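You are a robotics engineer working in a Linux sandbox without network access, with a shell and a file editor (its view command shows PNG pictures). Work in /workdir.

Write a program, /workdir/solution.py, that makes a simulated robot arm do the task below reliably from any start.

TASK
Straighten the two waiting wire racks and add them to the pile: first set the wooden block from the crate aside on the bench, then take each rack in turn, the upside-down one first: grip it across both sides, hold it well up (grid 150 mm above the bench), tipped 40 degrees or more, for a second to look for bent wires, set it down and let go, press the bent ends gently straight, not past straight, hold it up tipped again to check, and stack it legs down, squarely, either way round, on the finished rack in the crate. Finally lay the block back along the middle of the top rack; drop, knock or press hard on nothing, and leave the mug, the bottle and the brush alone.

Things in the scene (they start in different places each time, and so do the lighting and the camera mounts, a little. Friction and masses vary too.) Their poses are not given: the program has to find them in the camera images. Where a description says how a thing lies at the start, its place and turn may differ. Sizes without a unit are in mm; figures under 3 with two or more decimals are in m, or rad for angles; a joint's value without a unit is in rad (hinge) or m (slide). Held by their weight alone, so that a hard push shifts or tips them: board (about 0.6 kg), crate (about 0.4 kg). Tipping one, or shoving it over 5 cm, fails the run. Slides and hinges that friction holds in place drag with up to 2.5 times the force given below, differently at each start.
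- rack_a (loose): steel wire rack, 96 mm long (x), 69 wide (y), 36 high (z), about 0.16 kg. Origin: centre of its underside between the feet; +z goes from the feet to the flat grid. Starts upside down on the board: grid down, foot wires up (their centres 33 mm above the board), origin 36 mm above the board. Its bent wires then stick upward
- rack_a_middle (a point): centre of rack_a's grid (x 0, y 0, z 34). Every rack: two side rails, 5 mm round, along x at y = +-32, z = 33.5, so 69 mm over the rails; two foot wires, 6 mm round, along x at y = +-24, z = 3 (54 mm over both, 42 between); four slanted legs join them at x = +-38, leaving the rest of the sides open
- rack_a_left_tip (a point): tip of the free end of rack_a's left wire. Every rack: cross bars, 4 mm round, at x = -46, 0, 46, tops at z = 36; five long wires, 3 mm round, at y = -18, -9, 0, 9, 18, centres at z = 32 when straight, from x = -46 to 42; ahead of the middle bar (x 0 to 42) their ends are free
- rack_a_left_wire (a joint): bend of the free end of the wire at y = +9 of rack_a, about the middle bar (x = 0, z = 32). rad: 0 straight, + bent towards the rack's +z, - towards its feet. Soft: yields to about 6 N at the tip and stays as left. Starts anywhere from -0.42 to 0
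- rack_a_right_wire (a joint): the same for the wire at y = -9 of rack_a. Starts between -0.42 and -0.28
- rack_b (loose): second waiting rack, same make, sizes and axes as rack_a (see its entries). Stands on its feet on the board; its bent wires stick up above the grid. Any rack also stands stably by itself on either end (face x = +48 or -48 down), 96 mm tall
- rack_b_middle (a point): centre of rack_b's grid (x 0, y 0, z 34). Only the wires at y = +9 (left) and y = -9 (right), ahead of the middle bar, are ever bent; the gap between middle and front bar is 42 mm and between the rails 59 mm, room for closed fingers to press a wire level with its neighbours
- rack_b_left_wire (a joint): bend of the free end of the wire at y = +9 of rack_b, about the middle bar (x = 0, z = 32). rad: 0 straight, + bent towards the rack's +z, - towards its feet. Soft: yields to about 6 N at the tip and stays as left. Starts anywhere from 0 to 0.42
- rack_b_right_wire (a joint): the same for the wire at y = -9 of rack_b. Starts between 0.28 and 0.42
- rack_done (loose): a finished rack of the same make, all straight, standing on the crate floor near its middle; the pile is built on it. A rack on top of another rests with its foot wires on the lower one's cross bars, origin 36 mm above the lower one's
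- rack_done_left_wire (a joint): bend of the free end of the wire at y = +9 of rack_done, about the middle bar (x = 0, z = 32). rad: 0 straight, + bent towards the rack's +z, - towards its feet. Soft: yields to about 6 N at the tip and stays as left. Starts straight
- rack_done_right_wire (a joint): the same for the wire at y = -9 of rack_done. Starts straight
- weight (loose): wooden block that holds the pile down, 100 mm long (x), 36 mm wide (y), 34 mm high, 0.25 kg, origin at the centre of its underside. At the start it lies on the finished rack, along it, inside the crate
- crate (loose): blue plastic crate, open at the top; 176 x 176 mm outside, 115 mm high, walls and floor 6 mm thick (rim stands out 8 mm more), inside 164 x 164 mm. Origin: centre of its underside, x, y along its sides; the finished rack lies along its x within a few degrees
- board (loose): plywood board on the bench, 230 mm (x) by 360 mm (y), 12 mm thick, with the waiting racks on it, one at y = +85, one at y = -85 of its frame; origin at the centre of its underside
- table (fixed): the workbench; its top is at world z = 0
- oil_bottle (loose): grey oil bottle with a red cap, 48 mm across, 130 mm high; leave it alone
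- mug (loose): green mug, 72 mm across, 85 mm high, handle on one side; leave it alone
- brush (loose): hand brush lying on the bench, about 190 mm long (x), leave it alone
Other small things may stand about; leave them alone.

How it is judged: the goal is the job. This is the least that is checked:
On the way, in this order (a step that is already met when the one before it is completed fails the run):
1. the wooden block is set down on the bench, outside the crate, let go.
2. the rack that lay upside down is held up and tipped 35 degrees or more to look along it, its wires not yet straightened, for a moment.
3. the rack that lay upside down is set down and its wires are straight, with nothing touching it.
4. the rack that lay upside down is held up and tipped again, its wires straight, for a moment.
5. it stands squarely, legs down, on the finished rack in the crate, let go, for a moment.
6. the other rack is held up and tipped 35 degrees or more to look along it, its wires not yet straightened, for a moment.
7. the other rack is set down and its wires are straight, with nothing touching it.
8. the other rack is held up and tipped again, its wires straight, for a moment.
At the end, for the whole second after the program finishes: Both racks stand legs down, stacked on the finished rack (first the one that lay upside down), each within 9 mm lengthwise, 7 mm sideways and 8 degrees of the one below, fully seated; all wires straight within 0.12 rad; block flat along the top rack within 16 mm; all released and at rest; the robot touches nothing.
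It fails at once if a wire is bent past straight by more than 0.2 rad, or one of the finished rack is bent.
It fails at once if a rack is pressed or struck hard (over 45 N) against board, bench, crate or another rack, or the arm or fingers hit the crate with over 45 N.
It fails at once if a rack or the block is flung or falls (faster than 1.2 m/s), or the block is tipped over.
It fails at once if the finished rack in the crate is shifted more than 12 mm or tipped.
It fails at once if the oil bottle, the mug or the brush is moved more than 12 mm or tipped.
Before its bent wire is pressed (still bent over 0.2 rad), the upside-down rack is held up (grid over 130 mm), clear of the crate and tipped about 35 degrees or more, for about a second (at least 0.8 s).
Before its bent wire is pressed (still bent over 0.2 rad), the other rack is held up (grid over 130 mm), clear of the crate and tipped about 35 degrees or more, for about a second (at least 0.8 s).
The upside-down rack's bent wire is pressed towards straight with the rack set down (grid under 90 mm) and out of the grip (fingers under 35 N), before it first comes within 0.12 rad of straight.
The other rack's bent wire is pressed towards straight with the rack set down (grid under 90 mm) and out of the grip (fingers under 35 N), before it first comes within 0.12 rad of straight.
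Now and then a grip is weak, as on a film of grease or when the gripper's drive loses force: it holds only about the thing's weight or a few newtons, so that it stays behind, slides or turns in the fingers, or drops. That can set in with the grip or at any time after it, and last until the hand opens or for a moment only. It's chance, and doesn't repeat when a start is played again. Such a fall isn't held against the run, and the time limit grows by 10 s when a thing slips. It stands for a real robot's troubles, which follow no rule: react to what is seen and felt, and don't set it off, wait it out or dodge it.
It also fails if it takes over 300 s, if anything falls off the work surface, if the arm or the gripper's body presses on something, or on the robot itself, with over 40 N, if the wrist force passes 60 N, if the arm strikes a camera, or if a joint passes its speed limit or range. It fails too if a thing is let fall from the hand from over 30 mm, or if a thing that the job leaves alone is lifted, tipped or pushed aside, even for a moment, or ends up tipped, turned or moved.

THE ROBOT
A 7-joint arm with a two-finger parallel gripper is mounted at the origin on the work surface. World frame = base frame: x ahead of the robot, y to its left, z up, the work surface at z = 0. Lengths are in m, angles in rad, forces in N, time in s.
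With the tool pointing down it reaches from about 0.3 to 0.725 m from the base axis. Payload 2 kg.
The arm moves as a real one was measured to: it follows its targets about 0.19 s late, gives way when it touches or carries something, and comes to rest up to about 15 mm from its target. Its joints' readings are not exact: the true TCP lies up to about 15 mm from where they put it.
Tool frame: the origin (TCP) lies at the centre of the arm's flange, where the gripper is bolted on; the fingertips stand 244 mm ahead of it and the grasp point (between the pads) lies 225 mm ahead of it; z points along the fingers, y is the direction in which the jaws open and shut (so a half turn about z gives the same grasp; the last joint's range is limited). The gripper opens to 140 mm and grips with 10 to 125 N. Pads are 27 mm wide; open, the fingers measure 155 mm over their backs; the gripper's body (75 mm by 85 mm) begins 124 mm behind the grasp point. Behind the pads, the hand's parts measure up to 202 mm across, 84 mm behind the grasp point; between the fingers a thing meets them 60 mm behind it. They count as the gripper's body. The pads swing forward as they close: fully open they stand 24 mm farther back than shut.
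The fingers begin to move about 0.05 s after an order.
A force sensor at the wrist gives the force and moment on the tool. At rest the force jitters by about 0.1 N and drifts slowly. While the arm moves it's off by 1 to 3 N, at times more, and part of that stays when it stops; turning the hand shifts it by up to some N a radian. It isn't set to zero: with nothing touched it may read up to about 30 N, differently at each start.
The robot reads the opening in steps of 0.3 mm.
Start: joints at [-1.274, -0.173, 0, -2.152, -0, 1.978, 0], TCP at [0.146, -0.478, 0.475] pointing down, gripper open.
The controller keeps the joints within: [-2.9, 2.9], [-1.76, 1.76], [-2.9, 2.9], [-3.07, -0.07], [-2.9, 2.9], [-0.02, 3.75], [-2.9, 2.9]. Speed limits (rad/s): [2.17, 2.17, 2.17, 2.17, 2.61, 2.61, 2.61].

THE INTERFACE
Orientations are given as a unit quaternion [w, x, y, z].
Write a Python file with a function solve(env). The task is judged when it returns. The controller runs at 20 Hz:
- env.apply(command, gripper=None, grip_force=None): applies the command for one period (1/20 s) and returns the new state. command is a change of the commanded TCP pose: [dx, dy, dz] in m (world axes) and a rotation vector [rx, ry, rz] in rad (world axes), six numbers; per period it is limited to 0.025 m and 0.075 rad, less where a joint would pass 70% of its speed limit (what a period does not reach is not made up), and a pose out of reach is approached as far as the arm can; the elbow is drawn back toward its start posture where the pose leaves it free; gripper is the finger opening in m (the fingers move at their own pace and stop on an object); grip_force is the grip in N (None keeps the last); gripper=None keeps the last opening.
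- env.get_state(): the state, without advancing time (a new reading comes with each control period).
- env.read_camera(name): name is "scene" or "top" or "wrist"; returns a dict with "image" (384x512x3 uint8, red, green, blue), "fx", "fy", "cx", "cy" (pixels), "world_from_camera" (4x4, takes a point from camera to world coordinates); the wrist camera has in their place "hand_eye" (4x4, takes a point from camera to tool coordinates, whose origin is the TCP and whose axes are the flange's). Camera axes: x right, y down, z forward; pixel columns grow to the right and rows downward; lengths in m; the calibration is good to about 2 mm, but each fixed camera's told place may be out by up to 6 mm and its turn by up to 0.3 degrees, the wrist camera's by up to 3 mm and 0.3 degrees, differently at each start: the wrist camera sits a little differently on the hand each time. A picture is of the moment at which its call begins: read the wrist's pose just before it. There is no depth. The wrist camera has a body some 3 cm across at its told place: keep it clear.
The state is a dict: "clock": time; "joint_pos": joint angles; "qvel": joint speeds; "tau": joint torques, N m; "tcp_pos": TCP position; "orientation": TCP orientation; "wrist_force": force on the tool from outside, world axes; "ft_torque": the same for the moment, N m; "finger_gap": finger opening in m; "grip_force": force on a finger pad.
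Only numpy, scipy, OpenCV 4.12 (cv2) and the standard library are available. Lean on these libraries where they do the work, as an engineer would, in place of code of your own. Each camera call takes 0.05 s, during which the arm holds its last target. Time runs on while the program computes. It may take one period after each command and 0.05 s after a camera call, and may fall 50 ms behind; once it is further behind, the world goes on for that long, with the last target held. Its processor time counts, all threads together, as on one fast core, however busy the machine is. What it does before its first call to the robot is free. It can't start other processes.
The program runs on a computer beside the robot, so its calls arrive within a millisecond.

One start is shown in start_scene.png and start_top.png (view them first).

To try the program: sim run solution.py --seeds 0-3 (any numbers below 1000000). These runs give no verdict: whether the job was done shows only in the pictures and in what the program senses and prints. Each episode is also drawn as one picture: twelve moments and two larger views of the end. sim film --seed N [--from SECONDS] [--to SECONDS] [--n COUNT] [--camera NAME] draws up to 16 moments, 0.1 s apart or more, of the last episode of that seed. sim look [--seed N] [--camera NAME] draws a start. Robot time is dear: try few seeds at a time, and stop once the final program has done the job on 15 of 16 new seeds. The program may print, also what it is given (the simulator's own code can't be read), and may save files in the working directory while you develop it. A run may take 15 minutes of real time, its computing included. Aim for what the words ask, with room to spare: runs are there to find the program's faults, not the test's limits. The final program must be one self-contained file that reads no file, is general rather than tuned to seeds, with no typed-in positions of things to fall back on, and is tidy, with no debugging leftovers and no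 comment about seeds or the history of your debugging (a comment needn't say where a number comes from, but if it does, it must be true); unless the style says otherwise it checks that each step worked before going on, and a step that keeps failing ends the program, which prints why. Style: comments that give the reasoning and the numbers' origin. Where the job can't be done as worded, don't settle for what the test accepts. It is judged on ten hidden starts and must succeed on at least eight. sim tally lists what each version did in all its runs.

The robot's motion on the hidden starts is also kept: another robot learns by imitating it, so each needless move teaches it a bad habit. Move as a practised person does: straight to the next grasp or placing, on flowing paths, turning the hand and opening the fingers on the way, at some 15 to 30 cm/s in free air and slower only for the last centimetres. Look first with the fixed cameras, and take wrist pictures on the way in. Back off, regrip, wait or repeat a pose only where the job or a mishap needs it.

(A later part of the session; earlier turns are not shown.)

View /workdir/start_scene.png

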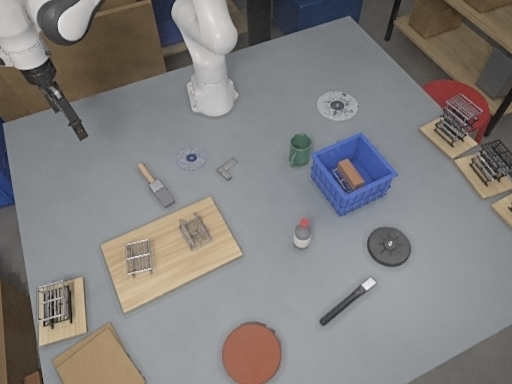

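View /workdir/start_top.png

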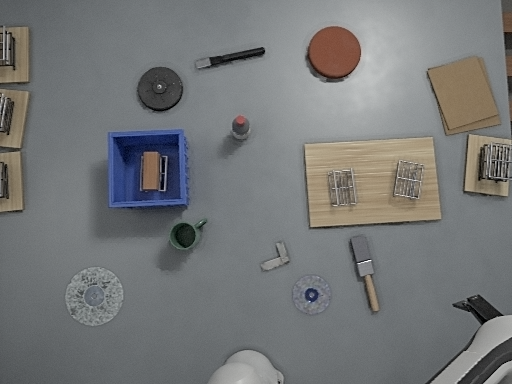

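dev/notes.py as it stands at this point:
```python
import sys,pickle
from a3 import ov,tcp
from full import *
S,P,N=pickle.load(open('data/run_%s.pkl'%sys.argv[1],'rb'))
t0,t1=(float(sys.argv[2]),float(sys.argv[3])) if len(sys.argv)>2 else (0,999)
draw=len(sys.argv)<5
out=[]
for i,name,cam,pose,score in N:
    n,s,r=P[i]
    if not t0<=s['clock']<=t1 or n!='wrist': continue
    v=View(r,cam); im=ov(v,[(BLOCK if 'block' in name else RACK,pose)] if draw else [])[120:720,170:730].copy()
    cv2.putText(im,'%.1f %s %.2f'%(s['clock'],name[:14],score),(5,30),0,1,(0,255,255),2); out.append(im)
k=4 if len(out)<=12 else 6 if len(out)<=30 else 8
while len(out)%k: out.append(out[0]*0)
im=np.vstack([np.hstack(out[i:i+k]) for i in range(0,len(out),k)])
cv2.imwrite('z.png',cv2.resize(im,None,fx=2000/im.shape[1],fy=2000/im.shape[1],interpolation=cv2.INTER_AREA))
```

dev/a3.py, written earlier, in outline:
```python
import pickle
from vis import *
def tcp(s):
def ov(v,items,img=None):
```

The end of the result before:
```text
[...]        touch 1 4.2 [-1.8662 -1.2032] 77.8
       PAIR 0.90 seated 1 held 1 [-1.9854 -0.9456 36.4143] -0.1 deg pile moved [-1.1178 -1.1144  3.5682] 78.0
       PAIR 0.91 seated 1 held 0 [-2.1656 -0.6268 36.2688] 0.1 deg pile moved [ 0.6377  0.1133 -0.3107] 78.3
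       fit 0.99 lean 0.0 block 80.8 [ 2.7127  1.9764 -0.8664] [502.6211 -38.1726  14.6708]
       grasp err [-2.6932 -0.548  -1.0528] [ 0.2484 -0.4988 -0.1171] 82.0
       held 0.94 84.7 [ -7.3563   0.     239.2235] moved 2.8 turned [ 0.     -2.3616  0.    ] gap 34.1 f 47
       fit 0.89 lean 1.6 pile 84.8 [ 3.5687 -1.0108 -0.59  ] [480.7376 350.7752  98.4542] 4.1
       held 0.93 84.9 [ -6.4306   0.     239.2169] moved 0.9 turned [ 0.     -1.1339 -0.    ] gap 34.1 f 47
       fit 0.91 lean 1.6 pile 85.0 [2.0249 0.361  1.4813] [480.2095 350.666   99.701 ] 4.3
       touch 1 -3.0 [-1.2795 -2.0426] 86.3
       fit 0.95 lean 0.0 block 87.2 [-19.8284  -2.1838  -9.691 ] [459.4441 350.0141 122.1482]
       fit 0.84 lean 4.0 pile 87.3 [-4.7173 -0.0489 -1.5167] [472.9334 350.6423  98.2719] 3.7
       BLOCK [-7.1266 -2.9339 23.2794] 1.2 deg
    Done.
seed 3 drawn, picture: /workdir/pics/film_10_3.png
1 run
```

```bash
cd /workdir && cp data/run_6600.pkl data/run_s3d.pkl && python3 dev/notes.py s3d 0 10 && cp z.png z1.png && python3 dev/notes.py s3d 80 90 && python3 -c "
import cv2,numpy as np
cv2.imwrite('z.png',np.vstack([cv2.imread('z1.png'),cv2.imread('z.png')]))"
```

View /workdir/z.png

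View /workdir/pics/film_10_3.png

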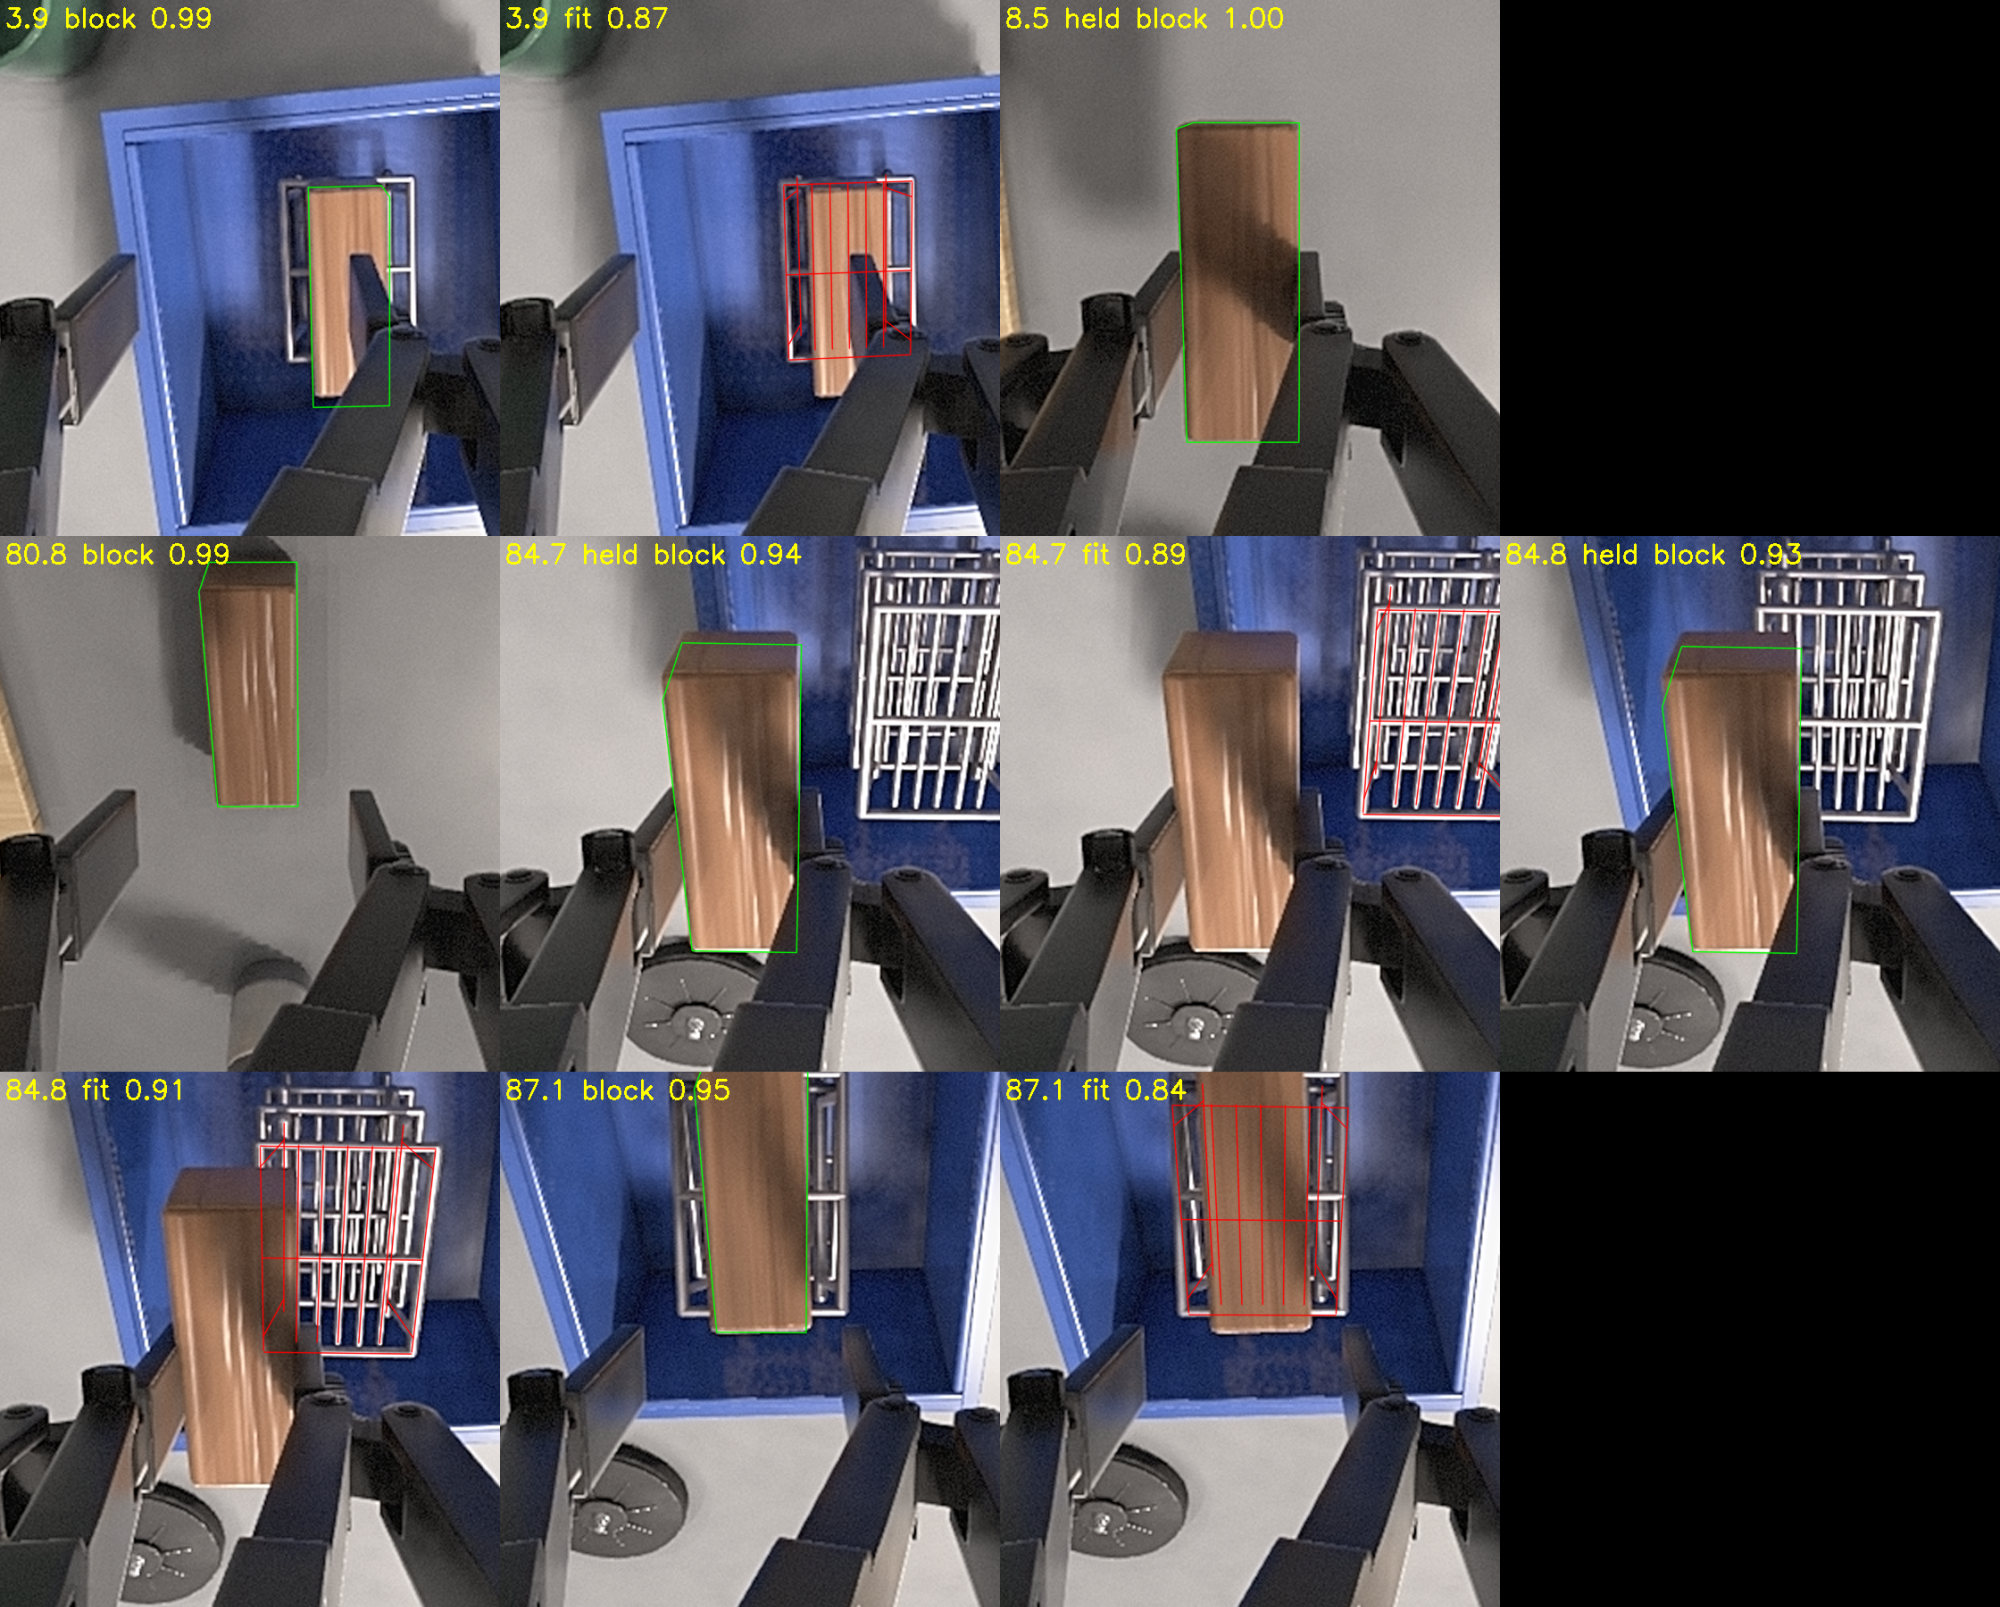

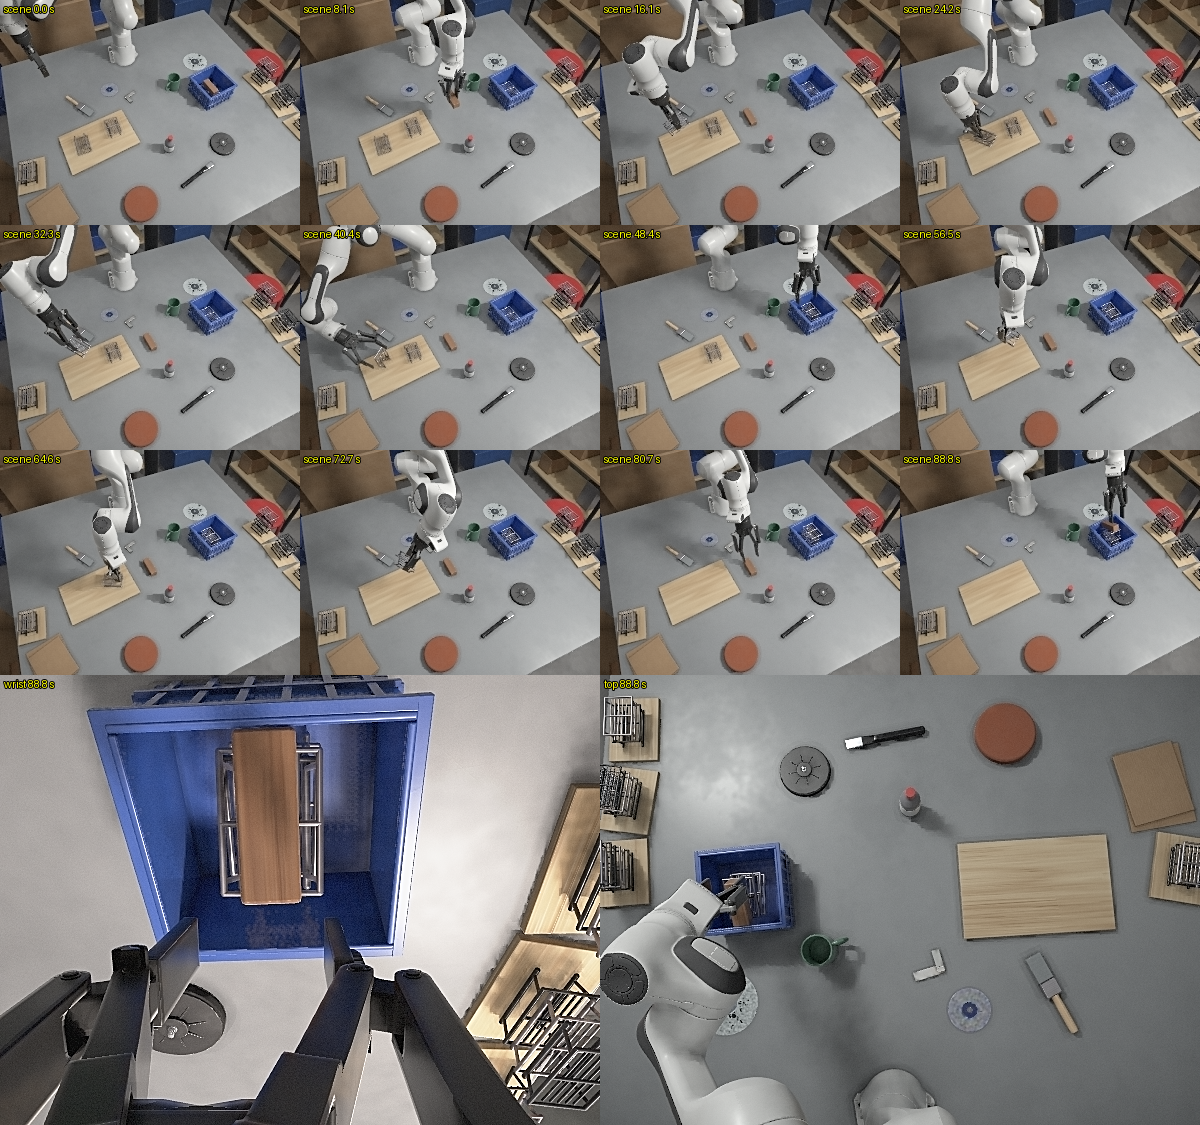

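```bash
cd /workdir && cat > dev/b1.py <<'E'
import sys,pickle
from a3 import ov,tcp
from full import *
out=[]
for tag in sys.argv[1:]:
    S,P,N=pickle.load(open('data/run_%s.pkl'%tag,'rb'))
    layers=[np.eye(4)]
    for k,(i,name,cam,pose,score) in enumerate(N):
        if name!='stacked' or len(layers)>2: continue
        n,s,r=P[i]; v=View(r,cam,flange=tcp(s)); v.hide(hand_shape(s['finger_gap']),v.flange)
        pile=[m for m in N[:k] if m[1]=='fit'][-1][3]
        pile=turned(pile,levelling(pile),apply(tcp(P[i-1][1]),GRASP*UP))
        pile[2,3]=pose[2,3]-0.036
        crate=pile.copy(); crate[2,3]-=0.024+0.036*(len(layers)-1)
        for q in range(4):
            side=crate@frame(yaw=q*np.pi/2)
            if apply(inverse(side),v.pose[:3,3])[0]>0.08: v.hide(WALL,side,15)
        sh=Shape(np.vstack([RACK.wires_at(l) for l in layers]))
        for play in ((.003,.003,0,0,0,.03),(.003,.003,.003,0,0,.03)):
            t=time.process_time();sc,a,b=v.refine_pair(pose,CLOSE,sh,pile,play);t=time.process_time()-t
            o=inverse(b)@a; rad=a[:2,3]/np.linalg.norm(a[:2,3])
            print(tag,'%.1f'%s['clock'],'%.2f'%sc,o[:3,3]/MM,'outward %.1f'%((a-b)[:2,3]@rad/MM),'yaw %.1f'%(wrap(bearing(o[:,0]),np.pi)/DEG),'cpu %.2f'%t)
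            if play[2]==0: keep=o; out.append(ov(v,[(RACK,a),(RACK,b)])[180:620,260:620])
        layers=[np.eye(4)]+[inverse(keep)@l for l in layers]
cv2.imwrite('z.png',np.vstack([np.hstack(out[i:i+3]) for i in range(0,len(out)-2,3)]))
E
cd /workdir && python3 dev/b1.py s1c s2c s3c
```

```text
s1c 44.5 0.94 [ 5.93 -0.1  36.  ] outward 3.4 yaw -0.9 cpu 0.07
s1c 44.5 0.94 [ 6.65 -0.21 34.89] outward 4.1 yaw -0.9 cpu 0.06
s1c 72.2 0.94 [-6.52  0.48 36.  ] outward 4.6 yaw -0.7 cpu 0.08
s1c 72.2 0.94 [-5.78  0.27 37.13] outward 4.0 yaw -0.6 cpu 0.08
s2c 47.3 0.94 [ 3.3   1.88 36.  ] outward 2.1 yaw -0.5 cpu 0.05
s2c 47.3 0.94 [ 3.3   1.88 35.97] outward 2.1 yaw -0.5 cpu 0.04
s2c 80.2 0.91 [-4.67 -4.09 36.  ] outward 4.9 yaw -1.0 cpu 0.05
s2c 80.2 0.91 [-4.32 -4.22 36.47] outward 4.8 yaw -1.0 cpu 0.05
s3c 45.6 0.93 [ 4.12  1.47 36.  ] outward 3.6 yaw -0.6 cpu 0.05
s3c 45.6 0.93 [ 5.89  1.25 33.8 ] outward 5.0 yaw -0.6 cpu 0.04
s3c 73.7 0.90 [-6.87 -0.75 36.  ] outward 5.2 yaw -0.2 cpu 0.06
s3c 73.7 0.90 [-5.54 -1.11 38.17] outward 4.2 yaw -0.2 cpu 0.05
```

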